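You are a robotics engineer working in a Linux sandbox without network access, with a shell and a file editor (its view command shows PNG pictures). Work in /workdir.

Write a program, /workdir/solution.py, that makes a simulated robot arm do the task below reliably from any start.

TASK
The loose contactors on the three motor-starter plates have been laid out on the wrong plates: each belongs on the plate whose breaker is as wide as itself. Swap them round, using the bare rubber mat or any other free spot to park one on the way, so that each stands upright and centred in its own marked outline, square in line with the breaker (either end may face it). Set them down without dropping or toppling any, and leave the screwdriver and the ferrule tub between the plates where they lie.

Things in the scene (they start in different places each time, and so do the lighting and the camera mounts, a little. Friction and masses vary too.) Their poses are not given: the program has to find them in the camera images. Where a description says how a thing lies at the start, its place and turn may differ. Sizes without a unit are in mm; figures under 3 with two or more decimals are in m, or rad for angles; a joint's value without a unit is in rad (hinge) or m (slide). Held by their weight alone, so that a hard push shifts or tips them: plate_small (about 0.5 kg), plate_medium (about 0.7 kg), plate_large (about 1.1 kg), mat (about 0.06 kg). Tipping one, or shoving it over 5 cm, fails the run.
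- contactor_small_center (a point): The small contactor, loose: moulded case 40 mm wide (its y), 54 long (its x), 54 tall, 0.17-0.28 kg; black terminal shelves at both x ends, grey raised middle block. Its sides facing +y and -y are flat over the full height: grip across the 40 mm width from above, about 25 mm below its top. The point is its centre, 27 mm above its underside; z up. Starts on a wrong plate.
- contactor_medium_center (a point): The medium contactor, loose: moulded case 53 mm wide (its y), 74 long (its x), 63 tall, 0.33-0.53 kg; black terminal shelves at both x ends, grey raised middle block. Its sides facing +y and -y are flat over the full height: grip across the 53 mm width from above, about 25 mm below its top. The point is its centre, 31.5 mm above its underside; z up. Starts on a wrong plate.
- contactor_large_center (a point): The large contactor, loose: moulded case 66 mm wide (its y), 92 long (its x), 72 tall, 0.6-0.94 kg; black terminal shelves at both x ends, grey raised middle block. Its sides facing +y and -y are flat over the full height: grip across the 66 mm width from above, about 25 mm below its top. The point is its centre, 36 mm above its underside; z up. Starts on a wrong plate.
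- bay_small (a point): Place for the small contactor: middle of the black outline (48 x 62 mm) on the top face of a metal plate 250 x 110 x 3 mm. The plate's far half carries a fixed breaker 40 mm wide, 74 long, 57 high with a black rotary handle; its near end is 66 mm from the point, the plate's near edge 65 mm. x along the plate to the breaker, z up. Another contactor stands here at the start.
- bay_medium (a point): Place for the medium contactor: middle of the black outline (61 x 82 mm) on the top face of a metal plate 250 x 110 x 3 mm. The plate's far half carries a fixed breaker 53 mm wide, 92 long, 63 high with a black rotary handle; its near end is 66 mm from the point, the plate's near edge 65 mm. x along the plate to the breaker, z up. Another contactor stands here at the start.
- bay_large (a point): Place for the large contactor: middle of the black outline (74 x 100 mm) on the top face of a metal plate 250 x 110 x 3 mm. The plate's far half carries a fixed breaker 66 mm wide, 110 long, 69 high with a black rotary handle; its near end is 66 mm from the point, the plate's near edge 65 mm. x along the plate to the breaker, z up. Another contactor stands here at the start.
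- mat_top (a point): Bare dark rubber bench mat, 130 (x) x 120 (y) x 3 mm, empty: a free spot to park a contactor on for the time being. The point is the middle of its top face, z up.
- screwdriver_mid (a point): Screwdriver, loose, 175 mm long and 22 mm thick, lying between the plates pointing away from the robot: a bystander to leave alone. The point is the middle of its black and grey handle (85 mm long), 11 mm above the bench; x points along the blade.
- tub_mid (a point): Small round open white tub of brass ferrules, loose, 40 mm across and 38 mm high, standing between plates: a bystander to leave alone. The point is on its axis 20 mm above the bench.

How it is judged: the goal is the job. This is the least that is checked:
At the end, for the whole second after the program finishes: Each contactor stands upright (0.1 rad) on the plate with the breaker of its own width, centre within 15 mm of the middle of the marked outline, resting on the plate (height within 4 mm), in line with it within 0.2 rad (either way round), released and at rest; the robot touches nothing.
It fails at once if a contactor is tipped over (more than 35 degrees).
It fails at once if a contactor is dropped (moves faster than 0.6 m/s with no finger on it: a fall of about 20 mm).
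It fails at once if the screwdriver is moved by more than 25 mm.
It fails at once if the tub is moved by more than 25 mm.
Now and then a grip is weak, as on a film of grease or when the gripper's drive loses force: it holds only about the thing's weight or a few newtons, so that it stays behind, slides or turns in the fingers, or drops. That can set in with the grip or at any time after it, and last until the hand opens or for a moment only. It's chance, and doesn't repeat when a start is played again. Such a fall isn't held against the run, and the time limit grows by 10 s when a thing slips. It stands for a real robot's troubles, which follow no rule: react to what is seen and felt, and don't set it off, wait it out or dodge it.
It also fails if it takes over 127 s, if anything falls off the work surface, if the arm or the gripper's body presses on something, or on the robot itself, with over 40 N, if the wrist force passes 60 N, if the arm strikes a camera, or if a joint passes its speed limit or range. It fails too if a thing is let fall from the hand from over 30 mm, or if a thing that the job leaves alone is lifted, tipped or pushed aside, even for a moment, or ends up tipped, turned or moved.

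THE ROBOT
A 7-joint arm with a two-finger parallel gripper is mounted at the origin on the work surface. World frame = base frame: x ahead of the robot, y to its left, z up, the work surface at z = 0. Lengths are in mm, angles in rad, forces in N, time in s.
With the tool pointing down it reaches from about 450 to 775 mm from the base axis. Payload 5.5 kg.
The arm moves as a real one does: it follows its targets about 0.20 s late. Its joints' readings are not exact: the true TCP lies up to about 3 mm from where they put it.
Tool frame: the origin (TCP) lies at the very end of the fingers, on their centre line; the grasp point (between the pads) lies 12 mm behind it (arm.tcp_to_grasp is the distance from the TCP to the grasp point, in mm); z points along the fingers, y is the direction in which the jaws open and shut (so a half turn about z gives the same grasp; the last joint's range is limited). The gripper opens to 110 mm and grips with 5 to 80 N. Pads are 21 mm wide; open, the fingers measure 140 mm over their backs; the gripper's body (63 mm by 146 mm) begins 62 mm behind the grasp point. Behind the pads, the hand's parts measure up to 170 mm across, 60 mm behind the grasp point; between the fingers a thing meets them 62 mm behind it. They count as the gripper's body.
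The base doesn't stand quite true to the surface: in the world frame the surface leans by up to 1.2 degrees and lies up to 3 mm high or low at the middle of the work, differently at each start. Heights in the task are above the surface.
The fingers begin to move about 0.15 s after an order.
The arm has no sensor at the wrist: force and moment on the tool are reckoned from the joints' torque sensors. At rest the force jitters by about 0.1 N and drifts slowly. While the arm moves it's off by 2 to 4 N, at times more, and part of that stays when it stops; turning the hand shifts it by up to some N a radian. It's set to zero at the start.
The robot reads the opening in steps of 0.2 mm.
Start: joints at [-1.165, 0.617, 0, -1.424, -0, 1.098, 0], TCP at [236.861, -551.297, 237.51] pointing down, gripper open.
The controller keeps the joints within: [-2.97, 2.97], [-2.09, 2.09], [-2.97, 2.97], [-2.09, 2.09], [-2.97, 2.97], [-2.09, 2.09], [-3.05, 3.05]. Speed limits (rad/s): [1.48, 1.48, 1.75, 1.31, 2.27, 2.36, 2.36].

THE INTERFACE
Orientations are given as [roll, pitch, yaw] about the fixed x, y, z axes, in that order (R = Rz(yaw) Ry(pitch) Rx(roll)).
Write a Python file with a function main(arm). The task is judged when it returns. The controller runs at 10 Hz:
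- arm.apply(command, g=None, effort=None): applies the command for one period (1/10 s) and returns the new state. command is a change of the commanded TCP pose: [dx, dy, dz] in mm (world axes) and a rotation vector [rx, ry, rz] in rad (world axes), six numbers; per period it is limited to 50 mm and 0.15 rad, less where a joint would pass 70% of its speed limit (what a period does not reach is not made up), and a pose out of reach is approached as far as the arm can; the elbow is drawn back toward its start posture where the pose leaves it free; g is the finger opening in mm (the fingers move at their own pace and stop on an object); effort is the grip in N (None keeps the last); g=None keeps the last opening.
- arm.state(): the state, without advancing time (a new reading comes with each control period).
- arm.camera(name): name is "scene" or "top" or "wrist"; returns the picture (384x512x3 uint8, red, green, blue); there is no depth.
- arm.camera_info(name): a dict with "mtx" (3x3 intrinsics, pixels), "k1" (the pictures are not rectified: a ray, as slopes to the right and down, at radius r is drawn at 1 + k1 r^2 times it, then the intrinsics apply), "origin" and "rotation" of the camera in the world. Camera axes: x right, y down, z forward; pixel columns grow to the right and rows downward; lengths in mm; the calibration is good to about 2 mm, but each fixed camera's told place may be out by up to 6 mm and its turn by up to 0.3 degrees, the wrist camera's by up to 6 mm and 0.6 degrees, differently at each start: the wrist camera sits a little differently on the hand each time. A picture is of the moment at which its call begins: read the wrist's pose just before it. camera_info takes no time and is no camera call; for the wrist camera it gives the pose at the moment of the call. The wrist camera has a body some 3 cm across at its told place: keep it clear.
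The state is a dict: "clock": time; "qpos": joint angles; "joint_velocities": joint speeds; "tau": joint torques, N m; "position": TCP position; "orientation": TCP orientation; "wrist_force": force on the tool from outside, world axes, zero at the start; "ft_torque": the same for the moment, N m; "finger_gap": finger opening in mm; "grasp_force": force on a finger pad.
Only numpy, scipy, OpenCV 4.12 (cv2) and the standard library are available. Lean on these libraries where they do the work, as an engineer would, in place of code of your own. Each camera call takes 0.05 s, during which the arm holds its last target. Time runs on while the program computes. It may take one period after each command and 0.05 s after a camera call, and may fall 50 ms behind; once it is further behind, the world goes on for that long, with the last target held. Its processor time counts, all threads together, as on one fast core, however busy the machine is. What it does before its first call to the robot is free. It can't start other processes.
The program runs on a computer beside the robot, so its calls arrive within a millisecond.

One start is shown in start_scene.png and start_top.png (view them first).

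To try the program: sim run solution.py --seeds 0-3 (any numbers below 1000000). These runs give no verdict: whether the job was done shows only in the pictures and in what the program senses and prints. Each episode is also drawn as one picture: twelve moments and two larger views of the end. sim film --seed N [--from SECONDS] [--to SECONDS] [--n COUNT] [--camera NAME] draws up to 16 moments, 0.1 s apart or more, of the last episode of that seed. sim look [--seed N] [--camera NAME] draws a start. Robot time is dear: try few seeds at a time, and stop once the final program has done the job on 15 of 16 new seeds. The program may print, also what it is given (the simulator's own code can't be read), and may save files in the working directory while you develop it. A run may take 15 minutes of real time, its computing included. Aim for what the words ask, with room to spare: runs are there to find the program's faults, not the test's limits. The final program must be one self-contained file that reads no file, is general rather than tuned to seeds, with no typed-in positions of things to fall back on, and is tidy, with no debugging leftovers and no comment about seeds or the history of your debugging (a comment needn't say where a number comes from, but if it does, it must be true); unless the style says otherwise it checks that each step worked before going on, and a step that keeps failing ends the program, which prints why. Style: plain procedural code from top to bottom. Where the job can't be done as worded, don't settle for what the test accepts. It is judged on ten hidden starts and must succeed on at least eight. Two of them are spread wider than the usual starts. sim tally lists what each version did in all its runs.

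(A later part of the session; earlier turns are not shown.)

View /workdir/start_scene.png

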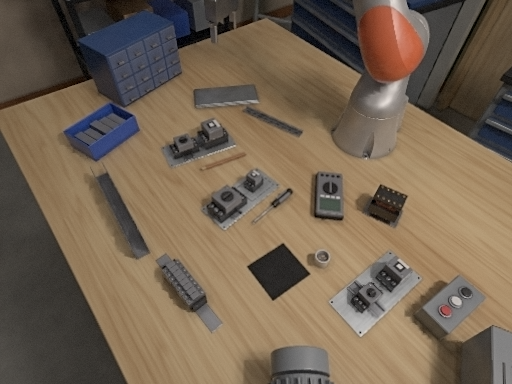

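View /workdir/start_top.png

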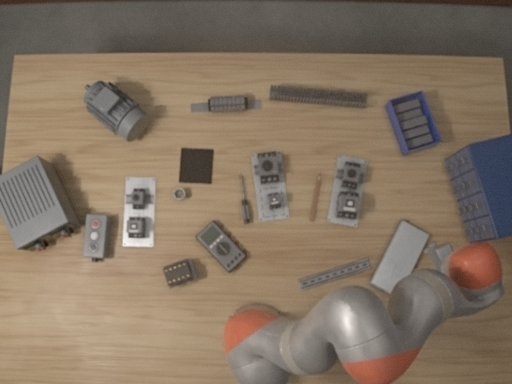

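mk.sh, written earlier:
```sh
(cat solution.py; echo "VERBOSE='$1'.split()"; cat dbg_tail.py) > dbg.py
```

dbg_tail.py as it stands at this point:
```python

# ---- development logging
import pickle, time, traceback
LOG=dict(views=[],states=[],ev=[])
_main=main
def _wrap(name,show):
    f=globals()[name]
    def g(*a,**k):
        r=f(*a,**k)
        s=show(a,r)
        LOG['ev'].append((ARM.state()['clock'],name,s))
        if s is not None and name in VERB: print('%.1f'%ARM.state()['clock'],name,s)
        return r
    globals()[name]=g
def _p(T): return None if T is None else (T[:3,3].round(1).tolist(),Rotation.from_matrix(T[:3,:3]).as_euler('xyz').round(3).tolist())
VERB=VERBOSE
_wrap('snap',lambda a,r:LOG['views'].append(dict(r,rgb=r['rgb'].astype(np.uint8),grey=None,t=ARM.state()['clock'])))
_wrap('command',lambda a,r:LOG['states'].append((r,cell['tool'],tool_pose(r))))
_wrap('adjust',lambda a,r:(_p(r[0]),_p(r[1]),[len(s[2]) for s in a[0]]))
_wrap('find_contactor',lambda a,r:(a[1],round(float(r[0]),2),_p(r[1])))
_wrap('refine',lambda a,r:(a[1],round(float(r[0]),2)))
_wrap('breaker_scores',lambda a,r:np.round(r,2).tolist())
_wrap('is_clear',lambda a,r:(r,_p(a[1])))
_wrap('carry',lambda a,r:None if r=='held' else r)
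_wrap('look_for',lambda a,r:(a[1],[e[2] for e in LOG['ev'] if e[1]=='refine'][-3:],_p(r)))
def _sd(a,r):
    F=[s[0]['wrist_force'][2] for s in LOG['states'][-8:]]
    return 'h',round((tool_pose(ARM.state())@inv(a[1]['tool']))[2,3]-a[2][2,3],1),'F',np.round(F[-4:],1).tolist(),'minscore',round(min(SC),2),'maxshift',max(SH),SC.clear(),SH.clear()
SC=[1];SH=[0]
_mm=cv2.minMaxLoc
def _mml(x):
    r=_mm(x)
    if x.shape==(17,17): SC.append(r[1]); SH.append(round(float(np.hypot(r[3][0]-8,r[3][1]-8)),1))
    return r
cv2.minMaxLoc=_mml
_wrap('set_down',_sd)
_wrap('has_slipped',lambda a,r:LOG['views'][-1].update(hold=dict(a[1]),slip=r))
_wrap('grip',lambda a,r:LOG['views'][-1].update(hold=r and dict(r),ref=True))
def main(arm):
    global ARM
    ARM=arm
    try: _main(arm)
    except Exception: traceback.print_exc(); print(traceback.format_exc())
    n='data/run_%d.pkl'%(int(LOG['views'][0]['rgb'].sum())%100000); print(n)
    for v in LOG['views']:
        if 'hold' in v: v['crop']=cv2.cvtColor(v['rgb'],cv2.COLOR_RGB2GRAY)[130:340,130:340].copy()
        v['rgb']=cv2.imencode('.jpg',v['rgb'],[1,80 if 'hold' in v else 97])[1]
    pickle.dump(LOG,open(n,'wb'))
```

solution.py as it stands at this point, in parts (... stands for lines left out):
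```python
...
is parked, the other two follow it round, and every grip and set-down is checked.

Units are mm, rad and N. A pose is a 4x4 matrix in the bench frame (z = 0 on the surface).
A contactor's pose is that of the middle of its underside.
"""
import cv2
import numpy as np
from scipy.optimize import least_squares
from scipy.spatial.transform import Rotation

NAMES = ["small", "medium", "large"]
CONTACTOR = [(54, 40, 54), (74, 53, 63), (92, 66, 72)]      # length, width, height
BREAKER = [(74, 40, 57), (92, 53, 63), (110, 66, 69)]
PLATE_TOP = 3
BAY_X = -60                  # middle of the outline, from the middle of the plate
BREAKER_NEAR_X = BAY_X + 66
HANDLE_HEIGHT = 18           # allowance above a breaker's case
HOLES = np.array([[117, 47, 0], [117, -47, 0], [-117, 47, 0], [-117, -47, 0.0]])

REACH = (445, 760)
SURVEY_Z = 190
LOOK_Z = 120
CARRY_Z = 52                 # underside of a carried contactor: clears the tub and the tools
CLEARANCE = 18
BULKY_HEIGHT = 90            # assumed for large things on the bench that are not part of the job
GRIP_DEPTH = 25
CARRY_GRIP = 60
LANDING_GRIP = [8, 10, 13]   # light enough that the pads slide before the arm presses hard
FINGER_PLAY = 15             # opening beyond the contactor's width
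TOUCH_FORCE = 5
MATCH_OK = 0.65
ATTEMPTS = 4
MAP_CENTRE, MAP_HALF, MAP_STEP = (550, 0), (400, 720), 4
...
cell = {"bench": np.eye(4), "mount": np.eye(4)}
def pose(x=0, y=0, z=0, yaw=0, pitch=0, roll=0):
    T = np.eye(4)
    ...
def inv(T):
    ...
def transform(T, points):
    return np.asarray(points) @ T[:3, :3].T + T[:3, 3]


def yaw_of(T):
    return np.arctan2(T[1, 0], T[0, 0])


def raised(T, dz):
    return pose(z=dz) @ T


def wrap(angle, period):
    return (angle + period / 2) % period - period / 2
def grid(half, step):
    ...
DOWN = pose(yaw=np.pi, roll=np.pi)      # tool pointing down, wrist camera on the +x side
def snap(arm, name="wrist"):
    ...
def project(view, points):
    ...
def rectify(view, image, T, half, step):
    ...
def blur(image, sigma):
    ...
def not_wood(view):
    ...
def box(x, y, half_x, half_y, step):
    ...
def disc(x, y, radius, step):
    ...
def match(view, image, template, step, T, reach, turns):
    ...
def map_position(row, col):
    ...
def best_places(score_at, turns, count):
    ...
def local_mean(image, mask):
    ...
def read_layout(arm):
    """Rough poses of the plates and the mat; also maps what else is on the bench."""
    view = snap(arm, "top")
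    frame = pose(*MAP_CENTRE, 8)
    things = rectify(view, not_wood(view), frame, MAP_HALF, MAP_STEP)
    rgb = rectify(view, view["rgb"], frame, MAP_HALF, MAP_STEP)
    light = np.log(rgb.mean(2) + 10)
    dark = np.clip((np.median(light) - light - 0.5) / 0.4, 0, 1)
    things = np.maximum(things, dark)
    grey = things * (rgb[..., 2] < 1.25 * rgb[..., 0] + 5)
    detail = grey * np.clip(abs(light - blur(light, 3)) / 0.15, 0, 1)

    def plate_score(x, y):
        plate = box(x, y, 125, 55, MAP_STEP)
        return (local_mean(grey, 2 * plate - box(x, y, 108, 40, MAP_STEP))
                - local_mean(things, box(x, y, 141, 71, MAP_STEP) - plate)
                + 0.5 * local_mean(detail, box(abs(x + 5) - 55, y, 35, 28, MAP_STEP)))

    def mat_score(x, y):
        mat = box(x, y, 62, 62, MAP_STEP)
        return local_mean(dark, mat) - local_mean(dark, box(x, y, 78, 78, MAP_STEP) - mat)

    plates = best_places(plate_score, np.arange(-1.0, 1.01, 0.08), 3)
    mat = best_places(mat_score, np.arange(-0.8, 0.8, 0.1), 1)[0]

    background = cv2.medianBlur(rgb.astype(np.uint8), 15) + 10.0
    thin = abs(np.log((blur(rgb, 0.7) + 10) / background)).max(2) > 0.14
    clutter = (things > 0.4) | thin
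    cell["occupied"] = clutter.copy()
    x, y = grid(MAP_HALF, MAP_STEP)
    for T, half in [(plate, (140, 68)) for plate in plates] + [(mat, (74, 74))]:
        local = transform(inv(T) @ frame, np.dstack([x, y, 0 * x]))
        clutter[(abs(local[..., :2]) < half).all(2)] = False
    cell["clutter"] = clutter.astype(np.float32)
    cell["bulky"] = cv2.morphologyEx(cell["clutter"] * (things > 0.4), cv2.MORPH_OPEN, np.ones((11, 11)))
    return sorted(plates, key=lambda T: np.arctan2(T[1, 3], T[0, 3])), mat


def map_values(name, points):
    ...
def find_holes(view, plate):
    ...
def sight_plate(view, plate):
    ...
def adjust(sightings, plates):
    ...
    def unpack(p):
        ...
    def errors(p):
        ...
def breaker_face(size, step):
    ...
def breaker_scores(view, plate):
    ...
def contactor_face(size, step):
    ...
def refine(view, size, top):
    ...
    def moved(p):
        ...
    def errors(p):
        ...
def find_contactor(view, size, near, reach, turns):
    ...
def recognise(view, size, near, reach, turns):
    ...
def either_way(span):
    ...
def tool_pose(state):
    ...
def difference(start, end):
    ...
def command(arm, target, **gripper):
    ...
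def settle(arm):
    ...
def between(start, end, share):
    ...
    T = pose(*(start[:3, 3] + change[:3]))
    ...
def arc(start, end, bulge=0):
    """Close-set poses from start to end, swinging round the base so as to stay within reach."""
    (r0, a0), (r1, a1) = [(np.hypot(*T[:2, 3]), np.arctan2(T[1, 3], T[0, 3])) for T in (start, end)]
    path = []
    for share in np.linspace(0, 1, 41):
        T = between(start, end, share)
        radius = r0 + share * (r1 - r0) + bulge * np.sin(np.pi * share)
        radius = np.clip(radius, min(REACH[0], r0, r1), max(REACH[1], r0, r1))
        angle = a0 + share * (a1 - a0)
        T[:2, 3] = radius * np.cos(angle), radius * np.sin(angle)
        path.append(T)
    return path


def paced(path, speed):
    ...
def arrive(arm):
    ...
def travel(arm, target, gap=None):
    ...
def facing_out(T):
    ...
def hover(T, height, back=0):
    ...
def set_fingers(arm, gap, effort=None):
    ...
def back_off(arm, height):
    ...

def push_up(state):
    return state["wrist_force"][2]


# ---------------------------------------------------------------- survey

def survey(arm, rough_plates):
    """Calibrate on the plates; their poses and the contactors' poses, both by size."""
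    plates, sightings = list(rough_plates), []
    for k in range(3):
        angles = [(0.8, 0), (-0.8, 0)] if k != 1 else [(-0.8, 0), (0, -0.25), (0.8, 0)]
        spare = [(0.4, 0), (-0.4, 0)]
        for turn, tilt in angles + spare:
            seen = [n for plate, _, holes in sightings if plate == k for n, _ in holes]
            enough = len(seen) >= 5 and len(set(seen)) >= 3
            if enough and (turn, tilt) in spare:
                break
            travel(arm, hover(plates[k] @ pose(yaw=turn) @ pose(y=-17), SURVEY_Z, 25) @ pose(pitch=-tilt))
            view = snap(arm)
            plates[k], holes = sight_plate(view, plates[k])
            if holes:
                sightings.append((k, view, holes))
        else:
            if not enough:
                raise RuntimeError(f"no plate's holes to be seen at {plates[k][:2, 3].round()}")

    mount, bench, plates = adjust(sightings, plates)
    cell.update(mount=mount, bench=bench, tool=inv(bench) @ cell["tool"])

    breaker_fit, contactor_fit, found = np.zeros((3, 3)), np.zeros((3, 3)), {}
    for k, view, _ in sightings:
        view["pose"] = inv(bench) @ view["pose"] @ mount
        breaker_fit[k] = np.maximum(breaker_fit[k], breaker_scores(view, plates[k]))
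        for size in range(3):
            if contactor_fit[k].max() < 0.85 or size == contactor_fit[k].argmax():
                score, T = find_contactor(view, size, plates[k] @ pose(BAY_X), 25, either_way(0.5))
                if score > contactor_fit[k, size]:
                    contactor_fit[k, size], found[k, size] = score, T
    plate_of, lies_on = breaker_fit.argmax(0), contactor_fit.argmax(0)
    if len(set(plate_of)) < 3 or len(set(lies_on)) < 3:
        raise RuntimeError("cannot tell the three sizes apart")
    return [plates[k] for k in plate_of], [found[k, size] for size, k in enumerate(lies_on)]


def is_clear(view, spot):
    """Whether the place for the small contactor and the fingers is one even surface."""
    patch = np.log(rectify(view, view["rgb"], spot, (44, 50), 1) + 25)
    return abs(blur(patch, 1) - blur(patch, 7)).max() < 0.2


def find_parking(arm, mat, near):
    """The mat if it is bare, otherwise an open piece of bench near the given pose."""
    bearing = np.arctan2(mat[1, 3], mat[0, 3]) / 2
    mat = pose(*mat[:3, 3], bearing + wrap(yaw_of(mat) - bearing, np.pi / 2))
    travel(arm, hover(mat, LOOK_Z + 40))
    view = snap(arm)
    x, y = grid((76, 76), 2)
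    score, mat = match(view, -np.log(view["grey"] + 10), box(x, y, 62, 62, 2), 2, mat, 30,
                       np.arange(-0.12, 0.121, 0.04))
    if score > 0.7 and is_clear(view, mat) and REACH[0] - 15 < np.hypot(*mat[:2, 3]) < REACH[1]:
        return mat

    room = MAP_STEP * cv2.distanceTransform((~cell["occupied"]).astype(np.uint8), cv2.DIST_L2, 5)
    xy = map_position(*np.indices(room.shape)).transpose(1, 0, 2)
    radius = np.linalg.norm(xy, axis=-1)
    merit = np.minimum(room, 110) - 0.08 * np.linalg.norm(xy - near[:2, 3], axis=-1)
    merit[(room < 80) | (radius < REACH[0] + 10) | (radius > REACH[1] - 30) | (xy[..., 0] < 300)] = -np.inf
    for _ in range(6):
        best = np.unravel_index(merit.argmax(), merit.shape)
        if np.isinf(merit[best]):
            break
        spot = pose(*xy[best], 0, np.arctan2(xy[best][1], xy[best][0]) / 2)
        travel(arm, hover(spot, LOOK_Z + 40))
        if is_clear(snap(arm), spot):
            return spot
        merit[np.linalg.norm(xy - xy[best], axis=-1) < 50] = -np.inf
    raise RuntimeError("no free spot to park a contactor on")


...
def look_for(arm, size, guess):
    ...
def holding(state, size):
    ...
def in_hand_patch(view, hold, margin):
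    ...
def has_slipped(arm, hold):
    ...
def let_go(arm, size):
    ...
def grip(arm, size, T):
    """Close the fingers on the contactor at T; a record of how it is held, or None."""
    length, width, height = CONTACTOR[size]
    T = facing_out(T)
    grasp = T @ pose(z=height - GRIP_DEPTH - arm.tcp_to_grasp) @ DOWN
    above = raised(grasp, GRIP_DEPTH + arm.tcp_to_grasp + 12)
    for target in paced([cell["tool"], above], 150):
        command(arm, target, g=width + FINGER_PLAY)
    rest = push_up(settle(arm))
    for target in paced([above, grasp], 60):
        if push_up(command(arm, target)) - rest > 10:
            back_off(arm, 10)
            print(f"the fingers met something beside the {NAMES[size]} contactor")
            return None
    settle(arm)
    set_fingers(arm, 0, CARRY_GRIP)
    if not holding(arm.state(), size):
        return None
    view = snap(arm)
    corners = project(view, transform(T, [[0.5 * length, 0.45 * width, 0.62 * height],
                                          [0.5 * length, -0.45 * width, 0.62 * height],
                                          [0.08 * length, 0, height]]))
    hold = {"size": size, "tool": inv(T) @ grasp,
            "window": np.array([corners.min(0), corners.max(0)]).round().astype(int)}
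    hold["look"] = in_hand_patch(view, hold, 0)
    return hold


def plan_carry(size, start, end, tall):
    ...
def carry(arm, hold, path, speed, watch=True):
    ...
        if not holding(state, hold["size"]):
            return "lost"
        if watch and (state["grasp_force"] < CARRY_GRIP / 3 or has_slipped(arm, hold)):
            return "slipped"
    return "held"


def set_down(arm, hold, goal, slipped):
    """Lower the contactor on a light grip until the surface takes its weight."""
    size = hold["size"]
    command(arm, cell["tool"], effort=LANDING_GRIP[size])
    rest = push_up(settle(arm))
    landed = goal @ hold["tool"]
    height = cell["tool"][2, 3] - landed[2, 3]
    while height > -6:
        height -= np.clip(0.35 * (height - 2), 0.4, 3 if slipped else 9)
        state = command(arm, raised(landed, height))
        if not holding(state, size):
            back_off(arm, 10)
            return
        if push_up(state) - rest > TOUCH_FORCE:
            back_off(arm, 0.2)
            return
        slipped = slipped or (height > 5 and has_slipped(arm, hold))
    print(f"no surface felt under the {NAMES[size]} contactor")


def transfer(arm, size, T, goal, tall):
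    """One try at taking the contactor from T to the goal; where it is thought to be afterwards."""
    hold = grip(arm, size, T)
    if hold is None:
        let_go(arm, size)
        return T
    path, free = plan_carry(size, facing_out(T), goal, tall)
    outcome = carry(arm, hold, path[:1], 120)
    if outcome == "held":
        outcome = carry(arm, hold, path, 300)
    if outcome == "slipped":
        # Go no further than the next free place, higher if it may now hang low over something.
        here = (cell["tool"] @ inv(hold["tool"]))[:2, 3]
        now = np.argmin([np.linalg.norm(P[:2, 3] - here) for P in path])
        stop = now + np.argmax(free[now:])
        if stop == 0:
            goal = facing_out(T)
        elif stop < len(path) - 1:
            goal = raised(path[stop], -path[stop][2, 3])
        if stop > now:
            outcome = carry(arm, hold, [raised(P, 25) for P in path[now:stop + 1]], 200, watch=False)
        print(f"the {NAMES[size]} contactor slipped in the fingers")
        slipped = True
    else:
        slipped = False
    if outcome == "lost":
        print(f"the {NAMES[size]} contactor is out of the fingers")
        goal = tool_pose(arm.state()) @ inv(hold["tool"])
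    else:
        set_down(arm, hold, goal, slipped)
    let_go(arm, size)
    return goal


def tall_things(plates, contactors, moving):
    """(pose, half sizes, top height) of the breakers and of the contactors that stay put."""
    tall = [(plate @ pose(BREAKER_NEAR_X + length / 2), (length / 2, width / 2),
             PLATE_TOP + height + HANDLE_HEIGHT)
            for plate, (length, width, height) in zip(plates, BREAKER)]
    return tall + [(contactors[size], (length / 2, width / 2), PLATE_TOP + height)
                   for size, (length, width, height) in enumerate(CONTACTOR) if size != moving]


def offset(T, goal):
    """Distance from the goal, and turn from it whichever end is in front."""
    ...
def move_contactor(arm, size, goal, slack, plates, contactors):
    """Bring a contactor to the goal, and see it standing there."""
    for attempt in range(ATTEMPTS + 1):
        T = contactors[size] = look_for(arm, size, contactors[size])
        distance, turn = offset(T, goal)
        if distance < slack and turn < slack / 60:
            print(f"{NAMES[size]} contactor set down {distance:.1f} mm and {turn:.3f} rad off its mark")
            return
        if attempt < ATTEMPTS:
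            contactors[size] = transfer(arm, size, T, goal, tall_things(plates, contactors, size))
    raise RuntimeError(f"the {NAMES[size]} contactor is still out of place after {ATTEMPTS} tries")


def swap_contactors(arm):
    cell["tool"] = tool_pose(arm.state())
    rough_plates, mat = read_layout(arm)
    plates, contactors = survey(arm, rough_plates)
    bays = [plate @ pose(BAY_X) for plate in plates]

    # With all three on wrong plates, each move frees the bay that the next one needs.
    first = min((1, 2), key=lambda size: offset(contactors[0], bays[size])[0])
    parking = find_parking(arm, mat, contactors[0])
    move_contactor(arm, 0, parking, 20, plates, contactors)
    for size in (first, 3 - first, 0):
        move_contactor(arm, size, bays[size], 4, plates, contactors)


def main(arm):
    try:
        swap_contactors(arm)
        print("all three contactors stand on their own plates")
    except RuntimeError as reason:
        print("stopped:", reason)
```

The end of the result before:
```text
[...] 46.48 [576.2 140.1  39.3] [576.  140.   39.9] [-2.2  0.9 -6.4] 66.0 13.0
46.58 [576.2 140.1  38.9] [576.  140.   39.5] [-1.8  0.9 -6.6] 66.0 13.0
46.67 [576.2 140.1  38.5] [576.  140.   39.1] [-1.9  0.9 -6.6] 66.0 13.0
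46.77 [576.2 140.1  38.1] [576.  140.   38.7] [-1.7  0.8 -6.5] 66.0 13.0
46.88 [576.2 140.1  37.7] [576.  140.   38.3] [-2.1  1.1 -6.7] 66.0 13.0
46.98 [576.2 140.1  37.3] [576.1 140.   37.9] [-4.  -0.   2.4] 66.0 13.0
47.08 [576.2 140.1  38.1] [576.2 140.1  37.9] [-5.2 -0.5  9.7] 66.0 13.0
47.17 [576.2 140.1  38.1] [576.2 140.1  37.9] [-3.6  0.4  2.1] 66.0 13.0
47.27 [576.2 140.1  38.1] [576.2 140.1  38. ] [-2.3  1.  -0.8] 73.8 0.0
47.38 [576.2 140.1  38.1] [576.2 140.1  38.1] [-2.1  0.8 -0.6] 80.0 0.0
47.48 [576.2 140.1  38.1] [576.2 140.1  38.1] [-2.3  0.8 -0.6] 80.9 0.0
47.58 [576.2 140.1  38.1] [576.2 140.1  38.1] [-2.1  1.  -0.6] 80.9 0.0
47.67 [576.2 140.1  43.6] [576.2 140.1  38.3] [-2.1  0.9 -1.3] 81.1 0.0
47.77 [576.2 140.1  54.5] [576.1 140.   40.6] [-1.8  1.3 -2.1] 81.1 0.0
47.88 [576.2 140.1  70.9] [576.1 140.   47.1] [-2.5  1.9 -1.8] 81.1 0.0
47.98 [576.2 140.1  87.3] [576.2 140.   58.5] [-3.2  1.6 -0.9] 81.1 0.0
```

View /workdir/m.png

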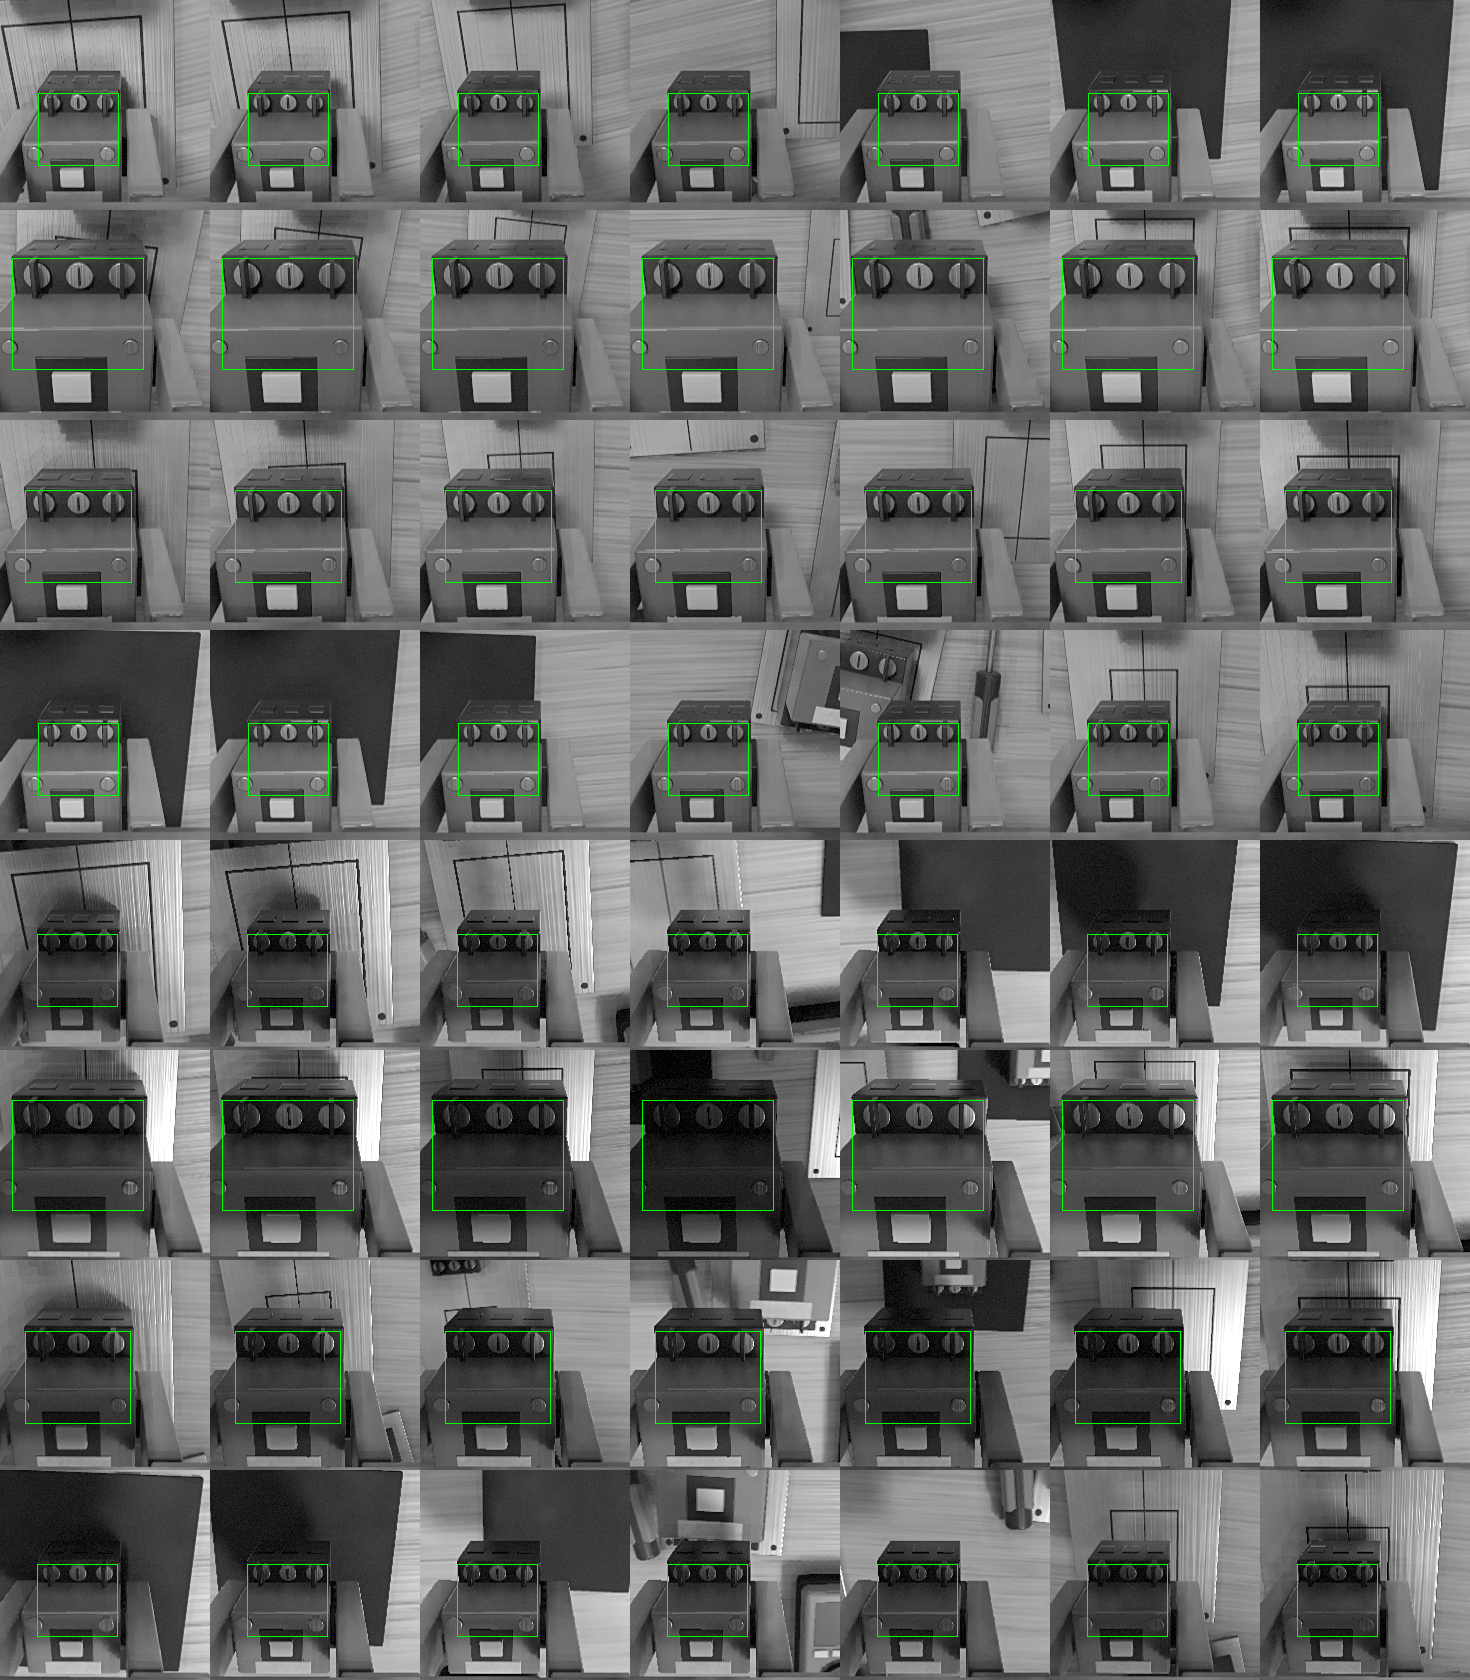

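```bash
cd /workdir; python3 - <<'E'
s=open('solution.py').read()
def rep(a,b):
    global s
    assert s.count(a)==1,a
    s=s.replace(a,b)
def cut(a,b,new):
    global s
    i=s.index(a); j=s.index(b,i); s=s[:i]+new+s[j:]
rep("SURVEY_Z = 190","SURVEY_Z = 200")
rep("""    plates = best_places(plate_score, np.arange(-1.0, 1.01, 0.08), 3)
""","""    candidates = best_places(plate_score, np.arange(-1.0, 1.01, 0.08), 5)
    plates = sorted(candidates[:3], key=bearing)
""")
rep("    return sorted(plates, key=lambda T: np.arctan2(T[1, 3], T[0, 3])), mat\n","    return plates + candidates[3:], mat\n")
rep('"""Rough poses of the plates and the mat; also maps what else is on the bench."""','"""Rough poses of likely plates and of the mat; also maps what else is on the bench."""')
rep("def raised(T, dz):","def bearing(T):\n    return np.arctan2(T[1, 3], T[0, 3])\n\n\ndef raised(T, dz):")
rep("(np.hypot(*T[:2, 3]), np.arctan2(T[1, 3], T[0, 3]))","(np.hypot(*T[:2, 3]), bearing(T))")
cut("def survey(","def is_clear",'''def inspect_plate(arm, plate, angles):
    """Pictures of a plate from several (turn, tilt); its pose and the holes in each, or None."""
    sightings = []
    for count, (turn, tilt) in enumerate(angles + [(0.4, 0), (-0.4, 0)], 1):
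        travel(arm, hover(plate @ pose(yaw=turn) @ pose(y=-17), SURVEY_Z, 25) @ pose(pitch=-tilt))
        view = snap(arm)
        plate, holes = sight_plate(view, plate)
        if holes:
            sightings.append((view, holes))
        seen = [number for _, holes in sightings for number, _ in holes]
        if count >= len(angles) and len(seen) >= 5 and len(set(seen)) >= 3:
            return plate, sightings
    return None


def survey(arm, candidates):
    """Calibrate on the plates; their poses and the contactors' poses, both by size."""
    plates, sightings = [], []
    for candidate in candidates:
        k = len(plates)
        angles = [(-0.8, 0), (0, -0.25), (0.8, 0)] if k == 1 else [(0.8, 0), (-0.8, 0)]
        result = inspect_plate(arm, candidate, angles)
        if result:
            plates.append(result[0])
            sightings += [(k, view, holes) for view, holes in result[1]]
        if len(plates) == 3:
            break
    else:
        raise RuntimeError(f"only {len(plates)} of the three plates found")

    mount, bench, plates = adjust(sightings, plates)
    cell.update(mount=mount, bench=bench, tool=inv(bench) @ cell["tool"])

    breaker_fit, contactor_fit, found = np.zeros((3, 3)), np.full((3, 3), -1.0), {}
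    for k, view, _ in sightings:
        view["pose"] = inv(bench) @ view["pose"] @ mount
        breaker_fit[k] = np.maximum(breaker_fit[k], breaker_scores(view, plates[k]))
        for size in range(3):
            score, T = find_contactor(view, size, plates[k] @ pose(BAY_X), 30, either_way(0.7))
            if score > contactor_fit[k, size]:
                contactor_fit[k, size], found[k, size] = score, T
    _, plate_of = linear_sum_assignment(breaker_fit.T, maximize=True)
    _, lies_on = linear_sum_assignment(contactor_fit.T, maximize=True)
    if min(breaker_fit[plate_of, range(3)].min(), contactor_fit[lies_on, range(3)].min()) < MATCH_OK:
        raise RuntimeError("cannot tell the three sizes apart")
    if (plate_of == lies_on).any():
        raise RuntimeError("the contactors do not all seem to stand on wrong plates")
    return [plates[k] for k in plate_of], [found[k, size] for size, k in enumerate(lies_on)]


def hand_fits(spot):
    """Whether the spot is in reach, with nothing bulky where the hand and its camera would be."""
    x, y = grid((68, 88), 4)
    bulky = map_values("bulky", transform(spot, np.dstack([x + 32, y, 0 * x])))
    return REACH[0] - 10 < np.hypot(*spot[:2, 3]) < REACH[1] and not bulky.any()


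''')
rep("import least_squares","import least_squares, linear_sum_assignment")
cut("    bearing = np.arctan2(mat[1","    room = ",'''    mat = mat @ pose(yaw=wrap(yaw_of(mat) - bearing(mat) / 2, np.pi / 2) + bearing(mat) / 2 - yaw_of(mat))
    if hand_fits(mat):
        travel(arm, hover(mat, LOOK_Z + 40))
        view = snap(arm)
        x, y = grid((76, 76), 2)
        score, mat = match(view, -np.log(view["grey"] + 10), box(x, y, 62, 62, 2), 2, mat, 30,
                           np.arange(-0.12, 0.121, 0.04))
        if score > MATCH_OK and is_clear(view, mat):
            return mat

''')
rep("    mat = mat @ pose(yaw=wrap(yaw_of(mat) - bearing(mat) / 2, np.pi / 2) + bearing(mat) / 2 - yaw_of(mat))\n","    heading = bearing(mat) / 2\n    mat = pose(*mat[:3, 3], heading + wrap(yaw_of(mat) - heading, np.pi / 2))\n")
rep("""        travel(arm, hover(spot, LOOK_Z + 40))
        if is_clear(snap(arm), spot):
            return spot
""","""        if hand_fits(spot):
            travel(arm, hover(spot, LOOK_Z + 40))
            if is_clear(snap(arm), spot):
                return spot
""")
rep("for _ in range(6):\n        best","for _ in range(10):\n        best")
cut("def set_down(","def tall_things",'''def set_down(arm, hold, goal, slipped):
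    """Lower the contactor on a light grip until the surface takes its weight."""
    size = hold["size"]
    if not slipped:
        arrive(arm)
    for _ in range(2):
        state = command(arm, cell["tool"], effort=LANDING_GRIP[size])
    rest = push_up(state)
    landed = goal @ hold["tool"]
    height = cell["tool"][2, 3] - landed[2, 3]
    while holding(state, size):
        if push_up(state) - rest > TOUCH_FORCE:
            back_off(arm, 0.2)
            return
        if height < -6:
            print(f"no surface felt under the {NAMES[size]} contactor")
            return
        slipped = slipped or (height > 5 and has_slipped(arm, hold))
        height -= np.clip(0.35 * (height - 2), 0.4, 3 if slipped else 9)
        state = command(arm, raised(landed, height))
    back_off(arm, 10)


def emergency_place(arm, hold, path, free, start, goal):
    """After a slip, go to the next free place on the path; the pose to put the contactor at."""
    here = (cell["tool"] @ inv(hold["tool"]))[:2, 3]
    now = np.argmin([np.linalg.norm(T[:2, 3] - here) for T in path])
    stop = now + np.argmax(free[now:])
    if stop > now:      # higher than planned, as it now hangs lower
        if carry(arm, hold, [raised(T, 25) for T in path[now:stop + 1]], 200, watch=False) == "lost":
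            return None
    if stop == 0:
        back_off(arm, 0)
        return start
    return goal if stop == len(path) - 1 else raised(path[stop], -path[stop][2, 3])


def transfer(arm, size, start, goal, tall):
    """One try at taking the contactor to the goal; where it is thought to be afterwards."""
    hold = grip(arm, size, start)
    if hold is None:
        print(f"no hold on the {NAMES[size]} contactor")
        let_go(arm, size)
        return start
    path, free = plan_carry(size, start, goal, tall)
    outcome = carry(arm, hold, path[:1], 120)
    if outcome == "held":
        outcome = carry(arm, hold, path, 280)
    if outcome != "held":
        print(f"the {NAMES[size]} contactor {outcome} on the way")
        goal = emergency_place(arm, hold, path, free, start, goal) if outcome == "slipped" else None
    if goal is None:
        goal = tool_pose(arm.state()) @ inv(hold["tool"])
    else:
        set_down(arm, hold, goal, outcome == "slipped")
    let_go(arm, size)
    return goal


''')
s=s.replace('"lost"','"fell"')
rep("    T = facing_out(T)\n    grasp","    grasp")
rep("T = contactors[size] = look_for(arm, size, contactors[size])","T = contactors[size] = facing_out(look_for(arm, size, contactors[size]))")
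rep('''            print(f"the fingers met something beside the {NAMES[size]} contactor")\n''','')
rep('''            print(f"{NAMES[size]} contactor set down {distance:.1f} mm and {turn:.3f} rad off its mark")
''','')
rep("""    rough_plates, mat = read_layout(arm)
    plates, contactors = survey(arm, rough_plates)""","""    candidates, mat = read_layout(arm)
    plates, contactors = survey(arm, candidates)""")
rep("""        move_contactor(arm, size, bays[size], 4, plates, contactors)
""","""        move_contactor(arm, size, bays[size], 3.5, plates, contactors)

    # See that the later moves have not disturbed the earlier ones.
    for size in (3 - first, first):
        move_contactor(arm, size, bays[size], 5, plates, contactors)
    for size, name in enumerate(NAMES):
        distance, turn = offset(contactors[size], bays[size])
        print(f"{name} contactor: {distance:.1f} mm and {turn:.3f} rad from its outline")
""")
open('solution.py','w').write(s)
d=open('dbg_tail.py').read()
d=d.replace("if x.shape==(17,17):","if sys._getframe(1).f_code.co_name=='has_slipped':").replace("import pickle,","import sys, pickle,")
d=d.replace("'h',round((tool_pose(ARM.state())@inv(a[1]['tool']))[2,3]-a[2][2,3],1)","'h',round(float((tool_pose(ARM.state())@inv(a[1]['tool']))[2,3]-a[2][2,3]),1)").replace("round(min(SC),2)","round(min(SC+[1]),2)").replace("max(SH),","max(SH+[0]),")
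d=d.replace("def main(arm):","""_wrap('survey',lambda a,r:('holes',LOG['ev'][[e[1] for e in LOG['ev']].index('adjust')][2][2],'brk',[np.sort(e[2])[-2:].tolist() for e in LOG['ev'] if e[1]=='breaker_scores'][::2],[_p(T)[0][:2]+_p(T)[1][2:] for T in r[0]]))
def main(arm):""")
open('dbg_tail.py','w').write(d)
E
sh mk.sh "is_clear carry set_down survey";sim run dbg.py --seeds 10-15 | grep -v peaks.x
```

```text
seed 10: ran (90.64 s, 1.29 s of it while the program computed)
  peaks (forces smoothed over 0.04 s; joint_speed as a share of its limit): {'wrist_N': 15.64, 'joint_speed': 0.43}
  printed:
    21.0 survey ('holes', [3, 3, 4, 1, 4, 4, 4], 'brk', [[0.58, 0.92], [0.35, 0.9], [0.54, 0.9], [0.64, 0.93]], [[582.6, 147.4, -0.141], [608.3, -109.3, -0.065], [532.1, 327.0, 0.137]])
    24.3 is_clear (np.True_, ([455.8, -366.6, 3.0], [0.0, 0.0, -0.1]))
    39.7 set_down ('h', 0.0, 'F', [-1.7, -1.9, 6.5, 16.3], 'minscore', 0.85, 'maxshift', 0, None, None)
    53.9 set_down ('h', 0.2, 'F', [-8.1, -8.4, 8.0, 13.8], 'minscore', 0.92, 'maxshift', 0.0, None, None)
    67.4 set_down ('h', 0.0, 'F', [-4.3, -4.5, 6.6, 17.1], 'minscore', 0.91, 'maxshift', 0.0, None, None)
    82.2 set_down ('h', -0.4, 'F', [-1.0, -1.0, 8.1, 16.9], 'minscore', 0.79, 'maxshift', 0.0, None, None)
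    small contactor: 1.0 mm and 0.019 rad from its outline
    medium contactor: 0.8 mm and 0.005 rad from its outline
    large contactor: 0.8 mm and 0.003 rad from its outline
    all three contactors stand on their own plates
    data/run_45678.pkl
seed 11: ran (96.2 s, 1.25 s of it while the program computed)
  peaks (forces smoothed over 0.04 s; joint_speed as a share of its limit): {'wrist_N': 23.66, 'joint_speed': 0.54}
  printed:
    20.2 survey ('holes', [4, 4, 3, 4, 4, 4], 'brk', [[0.6, 0.84], [0.57, 0.89], [0.54, 0.87]], [[557.7, 244.0, -0.191], [633.9, 50.2, 0.002], [468.7, -223.8, -0.15]])
    23.4 is_clear (np.True_, ([464.7, -432.9, 3.0], [0.0, 0.0, -0.46]))
    33.7 set_down ('h', 0.9, 'F', [-1.1, -1.2, 9.6, 14.0], 'minscore', 0.89, 'maxshift', 0, None, None)
    43.0 carry slipped
    the large contactor slipped on the way
    no surface felt under the large contactor
    46.1 set_down ('h', -4.8, 'F', [22.6, 22.7, 22.8, 22.5], 'minscore', 0.43, 'maxshift', 5.1, None, None)
    57.2 set_down ('h', 0.1, 'F', [-5.3, -5.3, 15.2, 24.6], 'minscore', 0.88, 'maxshift', 0.0, None, None)
    71.2 set_down ('h', 0.4, 'F', [-2.4, -2.6, 6.7, 15.7], 'minscore', 0.86, 'maxshift', 0.0, None, None)
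    88.8 set_down ('h', -1.2, 'F', [-0.8, -1.2, 4.0, 13.2], 'minscore', 0.7, 'maxshift', 0.0, None, None)
    small contactor: 0.8 mm and 0.011 rad from its outline
    medium contactor: 1.0 mm and 0.000 rad from its outline
    large contactor: 1.0 mm and 0.002 rad from its outline
    all three contactors stand on their own plates
    data/run_55864.pkl
seed 12: ran (92.2 s, 1.2 s of it while the program computed)
  peaks (forces smoothed over 0.04 s; joint_speed as a share of its limit): {'wrist_N': 28.08, 'joint_speed': 0.45}
  printed:
    22.0 survey ('holes', [4, 4, 4, 2, 4, 4, 4], 'brk', [[0.52, 0.79], [0.63, 0.88], [0.62, 0.85], [0.35, 0.8]], [[605.1, 365.2, -0.13], [576.4, -286.8, 0.015], [657.1, -102.0, -0.156]])
    25.1 is_clear (np.True_, ([523.7, 208.4, 3.0], [0.0, 0.0, 0.44]))
    38.4 set_down ('h', -0.4, 'F', [-2.2, -2.0, 6.8, 17.7], 'minscore', 0.79, 'maxshift', 0, None, None)
    53.3 set_down ('h', 4.3, 'F', [-6.0, -6.0, 27.9, 27.5], 'minscore', 0.5, 'maxshift', 4.5, None, None)
    68.2 set_down ('h', 4.1, 'F', [-3.8, -4.1, 20.8, 20.8], 'minscore', 0.48, 'maxshift', 5.0, None, None)
    83.9 set_down ('h', 0.2, 'F', [-2.3, 0.2, 10.0, 15.2], 'minscore', 0.72, 'maxshift', 0.0, None, None)
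    small contactor: 0.5 mm and 0.004 rad from its outline
    medium contactor: 0.3 mm and 0.004 rad from its outline
    large contactor: 0.4 mm and 0.009 rad from its outline
    all three contactors stand on their own plates
    data/run_24193.pkl
seed 13: ran (87.4 s, 1.15 s of it while the program computed)
  peaks (forces smoothed over 0.04 s; joint_speed as a share of its limit): {'wrist_N': 18.3, 'joint_speed': 0.43}
  printed:
    21.3 survey ('holes', [4, 4, 4, 2, 4, 4, 3], 'brk', [[0.48, 0.86], [0.6, 0.86], [0.62, 0.92], [0.51, 0.77]], [[705.3, -185.0, -0.099], [514.6, 228.2, 0.122], [651.8, 11.2, -0.202]])
    24.1 is_clear (np.True_, ([519.9, -349.9, 3.0], [0.0, 0.0, -0.04]))
    35.8 set_down ('h', 0.0, 'F', [-2.2, -2.2, 4.9, 13.6], 'minscore', 0.81, 'maxshift', 0, None, None)
    50.4 set_down ('h', -0.2, 'F', [-6.0, -6.1, -0.2, 7.9], 'minscore', 0.85, 'maxshift', 0.0, None, None)
    64.5 set_down ('h', 0.1, 'F', [-4.6, -4.3, 12.3, 18.7], 'minscore', 0.86, 'maxshift', 0.0, None, None)
    77.9 set_down ('h', 6.3, 'F', [-2.1, -1.6, 8.3, 15.5], 'minscore', 0.54, 'maxshift', 7.3, None, None)
    small contactor: 1.0 mm and 0.003 rad from its outline
    medium contactor: 1.0 mm and 0.012 rad from its outline
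    large contactor: 1.1 mm and 0.001 rad from its outline
    all three contactors stand on their own plates
    data/run_12180.pkl
seed 14: ran (90.35 s, 1.1 s of it while the program computed)
  peaks (forces smoothed over 0.04 s; joint_speed as a share of its limit): {'wrist_N': 14.03, 'joint_speed': 0.45}
  printed:
    20.4 survey ('holes', [4, 3, 4, 2, 4, 4, 4], 'brk', [[0.68, 0.88], [0.33, 0.84], [0.38, 0.87], [0.69, 0.88]], [[625.4, 103.1, 0.141], [678.4, -96.0, -0.177], [509.0, 352.3, 0.084]])
    23.4 is_clear (np.True_, ([464.4, -253.6, 3.0], [0.0, 0.0, 0.2]))
    38.5 set_down ('h', -0.0, 'F', [-2.6, -2.7, 8.3, 13.7], 'minscore', 0.87, 'maxshift', 0, None, None)
    54.9 set_down ('h', 0.0, 'F', [-6.6, -6.6, 5.5, 14.0], 'minscore', 0.93, 'maxshift', 0.0, None, None)
    67.8 set_down ('h', 0.1, 'F', [-4.1, -4.0, 8.4, 14.8], 'minscore', 0.94, 'maxshift', 0.0, None, None)
    81.9 set_down ('h', -0.4, 'F', [-2.1, -2.1, 7.8, 15.1], 'minscore', 0.89, 'maxshift', 0.0, None, None)
    small contactor: 0.4 mm and 0.003 rad from its outline
    medium contactor: 0.6 mm and 0.003 rad from its outline
    large contactor: 0.4 mm and 0.000 rad from its outline
    all three contactors stand on their own plates
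    data/run_51404.pkl
seed 15: ran (94.98 s, 1.28 s of it while the program computed)
  peaks (forces smoothed over 0.04 s; joint_speed as a share of its limit): {'wrist_N': 27.65, 'joint_speed': 0.51}
  printed:
    20.9 survey ('holes', [4, 3, 4, 2, 4, 4, 4], 'brk', [[0.65, 0.79], [0.35, 0.81], [0.44, 0.82], [0.63, 0.85]], [[518.0, -72.1, 0.161], [512.5, -322.0, -0.052], [574.9, 349.3, 0.195]])
    22.6 is_clear (np.True_, ([522.7, 144.8, 3.0], [0.0, 0.0, 0.18]))
    32.7 set_down ('h', -0.4, 'F', [-0.5, -0.6, 14.3, 17.4], 'minscore', 0.9, 'maxshift', 0, None, None)
    41.4 carry slipped
    the large contactor slipped on the way
    no surface felt under the large contactor
    44.5 set_down ('h', -4.9, 'F', [28.3, 28.1, 28.1, 28.1], 'minscore', 0.46, 'maxshift', 5.4, None, None)
    58.1 set_down ('h', 3.3, 'F', [-6.4, -6.7, 9.2, 15.1], 'minscore', 0.61, 'maxshift', 3.2, None, None)
    71.0 set_down ('h', 0.4, 'F', [-3.3, -3.7, 7.7, 18.5], 'minscore', 0.93, 'maxshift', 0.0, None, None)
    85.3 set_down ('h', -0.4, 'F', [-1.7, -1.6, 17.4, 16.6], 'minscore', 0.86, 'maxshift', 0.0, None, None)
    small contactor: 0.6 mm and 0.004 rad from its outline
    medium contactor: 0.8 mm and 0.001 rad from its outline
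    large contactor: 0.7 mm and 0.010 rad from its outline
    all three contactors stand on their own plates
    data/run_67895.pkl
seed 10 drawn, picture: /workdir/pics/film_25_10.png
seed 11 drawn, picture: /workdir/pics/film_25_11.png
seed 12 drawn, picture: /workdir/pics/film_25_12.png
seed 13 drawn, picture: /workdir/pics/film_25_13.png
seed 14 drawn, picture: /workdir/pics/film_25_14.png
seed 15 drawn, picture: /workdir/pics/film_25_15.png
6 run
```

```bash
cd /workdir; cat > sl.py <<'E'
from solution import *
import pickle,sys
for f in sys.argv[1:]:
  L=pickle.load(open(f'data/run_{f}.pkl','rb')); S=L['states']; ts=np.array([s[0]['clock'] for s in S]); t0=None; done=False
  for v in L['views']:
    if v.get('ref'): t0=v['t']; done=False
    if v.get('slip') and not done:
        done=True; k=np.searchsorted(ts,v['t']); print(f,'grip at',t0,'slip seen',v['t'],'size',v['hold']['size'])
        for s,c,m in S[k-7:k+6]: print('  %.2f'%s['clock'],c[:3,3].round(1),m[2,3].round(1),s['wrist_force'].round(1),round(s['finger_gap'],1),round(s['grasp_force'],1))
E
python3 sl.py 55864 24193 12180 67895
```

```text
55864 grip at 42.4333 slip seen 42.9583 size 2
  42.08 [569.5  54.1  37.5] 37.6 [1.9 0.9 1.4] 81.1 0.0
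  42.18 [569.5  54.1  37.5] 37.5 [2.1 0.8 1.5] 71.9 0.0
  42.28 [569.5  54.1  37.5] 37.5 [2.  0.7 2.7] 65.8 60.0
  42.38 [569.5  54.1  37.5] 37.5 [2.6 0.8 1.9] 65.8 60.0
  42.61 [569.5  54.1  40.8] 37.6 [ 3.   0.9 -1.7] 65.8 41.3
  42.76 [569.5  54.1  47.3] 39.6 [ 2.1  0.7 -2.8] 65.8 41.3
  42.91 [569.5  54.1  57.1] 44.7 [ 2.8  0.8 -3.6] 65.8 41.3
  43.06 [569.5  54.1  47.1] 52.4 [ 1.4  0.2 -1.7] 65.8 41.3
  43.16 [569.5  54.1  47.1] 51.7 [-2.6 -1.3 22.8] 66.0 13.0
  43.26 [569.5  54.1  47.1] 49.6 [-0.1 -1.9 23.1] 66.0 13.0
  43.36 [569.5  54.1  44.5] 48.4 [ 0.1 -1.8 24. ] 66.0 13.0
  43.46 [569.5  54.1  42.7] 46.9 [ 0.7 -2.4 23.6] 66.0 13.0
  43.56 [569.5  54.1  41.6] 45.2 [ 1.2 -2.4 23.8] 66.0 13.0
24193 grip at 47.625 slip seen 51.7 size 2
  51.00 [597.8 -92.7  86.5] 86.3 [-1.4 -1.5 -6.4] 65.8 60.0
  51.10 [597.8 -92.7  86.5] 86.3 [-1.6 -1.5 -6.5] 65.8 60.0
  51.20 [597.8 -92.7  86.5] 86.3 [-1.4 -1.7 -6.6] 65.8 60.0
  51.30 [597.8 -92.7  86.5] 86.3 [-1.6 -1.6 -6.4] 65.8 60.0
  51.40 [597.8 -92.7  86.5] 86.3 [-1.5 -1.6 -6.5] 66.0 13.0
  51.50 [597.8 -92.7  86.5] 86.3 [-1.6 -1.6 -6.4] 66.0 13.0
  51.65 [597.8 -92.7  77.5] 86.0 [-1.4 -1.5 -5.1] 66.0 13.0
  51.80 [597.8 -92.7  74.5] 80.6 [-1.1 -1.5 -5.9] 66.0 13.0
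  51.90 [597.8 -92.7  71.5] 77.2 [-0.4 -1.1 -5.2] 66.0 13.0
  52.00 [597.8 -92.7  68.5] 74.1 [-0.3 -0.9 -6.1] 66.0 13.0
  52.10 [597.8 -92.7  65.5] 71.1 [-0.6 -0.5 -6.6] 66.0 13.0
  52.20 [597.8 -92.7  62.5] 68.1 [-0.3 -0.4 -6.6] 66.0 13.0
  52.30 [597.8 -92.7  59.5] 65.1 [-0.9 -0.8 -6.7] 66.0 13.0
24193 grip at 60.45 slip seen 66.5667 size 1
  65.87 [ 516.4 -287.7   77.5] 77.7 [-0.7 -2.  -3. ] 52.7 60.0
  65.97 [ 516.4 -287.7   77.5] 77.5 [-0.3 -1.9 -2.6] 52.7 60.0
  66.07 [ 516.4 -287.7   77.5] 77.4 [-0.5 -1.  -2.7] 52.7 60.0
  66.17 [ 516.4 -287.7   77.5] 77.4 [-0.3 -0.9 -2.8] 52.7 60.0
  66.27 [ 516.4 -287.7   77.5] 77.4 [-0.3 -0.8 -3. ] 52.9 10.0
  66.37 [ 516.4 -287.7   77.5] 77.4 [-0.1 -1.  -3. ] 52.9 10.0
  66.52 [ 516.4 -287.7   68.5] 77.1 [-0.4 -0.8 -1.9] 52.9 10.0
  66.67 [ 516.4 -287.7   65.5] 71.7 [ 0.4 -0.3 -3.4] 52.9 10.0
  66.77 [ 516.4 -287.7   62.5] 68.4 [ 0.  -1.  -2.6] 52.9 10.0
  66.87 [ 516.4 -287.7   59.5] 65.2 [-0.5 -1.3 -2.8] 52.9 10.0
  66.97 [ 516.4 -287.7   56.5] 62.2 [-1.  -1.4 -2.9] 52.9 10.0
  67.07 [ 516.4 -287.7   53.5] 59.2 [-0.4 -1.5 -2.4] 52.9 10.0
  67.17 [ 516.4 -287.7   50.5] 56.2 [-0.3 -2.2 -2.7] 52.9 10.0
12180 grip at 73.125 slip seen 76.5333 size 0
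  75.83 [ 645.6 -179.1   68.5] 68.4 [ 2.7 -1.2 -2.8] 39.7 60.0
  75.93 [ 645.6 -179.1   68.5] 68.4 [ 2.  -1.3 -2.7] 39.7 60.0
  76.03 [ 645.6 -179.1   68.5] 68.4 [ 1.5 -1.9 -2.7] 39.7 60.0
  76.13 [ 645.6 -179.1   68.5] 68.4 [ 1.7 -1.5 -2.7] 39.7 60.0
  76.23 [ 645.6 -179.1   68.5] 68.4 [ 1.7 -1.5 -2.9] 39.9 8.0
  76.33 [ 645.6 -179.1   68.5] 68.4 [ 1.8 -1.3 -3. ] 39.9 8.0
  76.48 [ 645.6 -179.1   59.5] 68.1 [ 1.5 -1.4 -1.7] 39.9 8.0
  76.63 [ 645.6 -179.1   56.5] 62.8 [ 2.4 -1.4 -2.6] 39.9 8.0
  76.73 [ 645.6 -179.1   53.5] 59.4 [ 1.8 -2.  -2.1] 39.9 8.0
  76.83 [ 645.6 -179.1   50.5] 56.2 [ 2.5 -1.7 -1.6] 39.9 8.0
  76.93 [ 645.6 -179.1   47.5] 53.2 [ 2.4 -1.5 -2. ] 39.9 8.0
  77.03 [ 645.6 -179.1   44.5] 50.2 [ 1.8 -1.2 -2.5] 39.9 8.0
  77.13 [ 645.6 -179.1   41.5] 47.2 [ 1.6 -2.  -2.1] 39.9 8.0
67895 grip at 40.8917 slip seen 41.4167 size 2
  40.54 [ 453.3 -314.6   37.5] 37.6 [-2.6 -1.   1.1] 81.1 0.0
  40.64 [ 453.3 -314.6   37.5] 37.5 [-2.8 -0.9  1. ] 71.9 0.0
  40.74 [ 453.3 -314.6   37.5] 37.5 [-2.5 -1.5  2.3] 65.8 60.0
  40.84 [ 453.3 -314.6   37.5] 37.5 [-2.6 -1.5  2.4] 65.8 60.0
  41.07 [ 453.3 -314.6   40.8] 37.6 [-1.6 -1.6 -5.2] 65.8 60.0
  41.22 [ 453.3 -314.6   47.3] 39.5 [-2.5 -1.2 -5.5] 65.8 60.0
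  41.37 [ 453.3 -314.6   57.1] 44.6 [-2.2 -1.1 -5.5] 65.8 60.0
  41.52 [ 453.3 -314.6   47.1] 52.3 [-3.5  1.  -3.2] 65.8 60.0
  41.62 [ 453.3 -314.6   47.1] 51.7 [-6.9  5.6 29. ] 66.0 13.0
  41.72 [ 453.3 -314.6   47.1] 49.5 [-4.5  4.8 27.6] 66.0 13.0
  41.82 [ 453.3 -314.6   44.4] 48.3 [-3.9  5.  28.7] 66.0 13.0
  41.92 [ 453.3 -314.6   42.7] 46.9 [-3.4  5.3 28.1] 66.0 13.0
  42.02 [ 453.3 -314.6   41.6] 45.1 [-3.   4.9 28.1] 66.0 13.0
67895 grip at 49.3167 slip seen 56.3917 size 2
  55.69 [516.  337.7  86.5] 86.2 [-3.2 -1.1 -7.2] 65.8 60.0
  55.79 [516.  337.7  86.5] 86.2 [-3.2 -0.9 -7.2] 65.8 60.0
  55.89 [516.  337.7  86.5] 86.2 [-3.2 -0.9 -7.2] 65.8 60.0
  55.99 [516.  337.7  86.5] 86.2 [-3.3 -0.9 -7.1] 65.8 60.0
  56.09 [516.  337.7  86.5] 86.2 [-3.1 -0.9 -7.3] 66.0 13.0
  56.19 [516.  337.7  86.5] 86.2 [-3.2 -1.  -7.2] 66.0 13.0
  56.34 [516.  337.7  77.5] 85.9 [-2.6 -0.4 -5.1] 66.0 13.0
  56.49 [516.  337.7  74.5] 80.6 [-3.1  0.  -7.3] 66.0 13.0
  56.59 [516.  337.7  71.5] 77.2 [-3.7 -0.  -6.8] 66.0 13.0
  56.69 [516.  337.7  68.5] 74.0 [-4.1  0.1 -6.3] 66.0 13.0
  56.79 [516.  337.7  65.5] 71.0 [-3.7 -0.  -6. ] 66.0 13.0
  56.89 [516.  337.7  62.5] 68.0 [-3.9 -0.4 -6.8] 66.0 13.0
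  56.99 [516.  337.7  59.5] 65.0 [-3.6 -0.5 -7.4] 66.0 13.0
```

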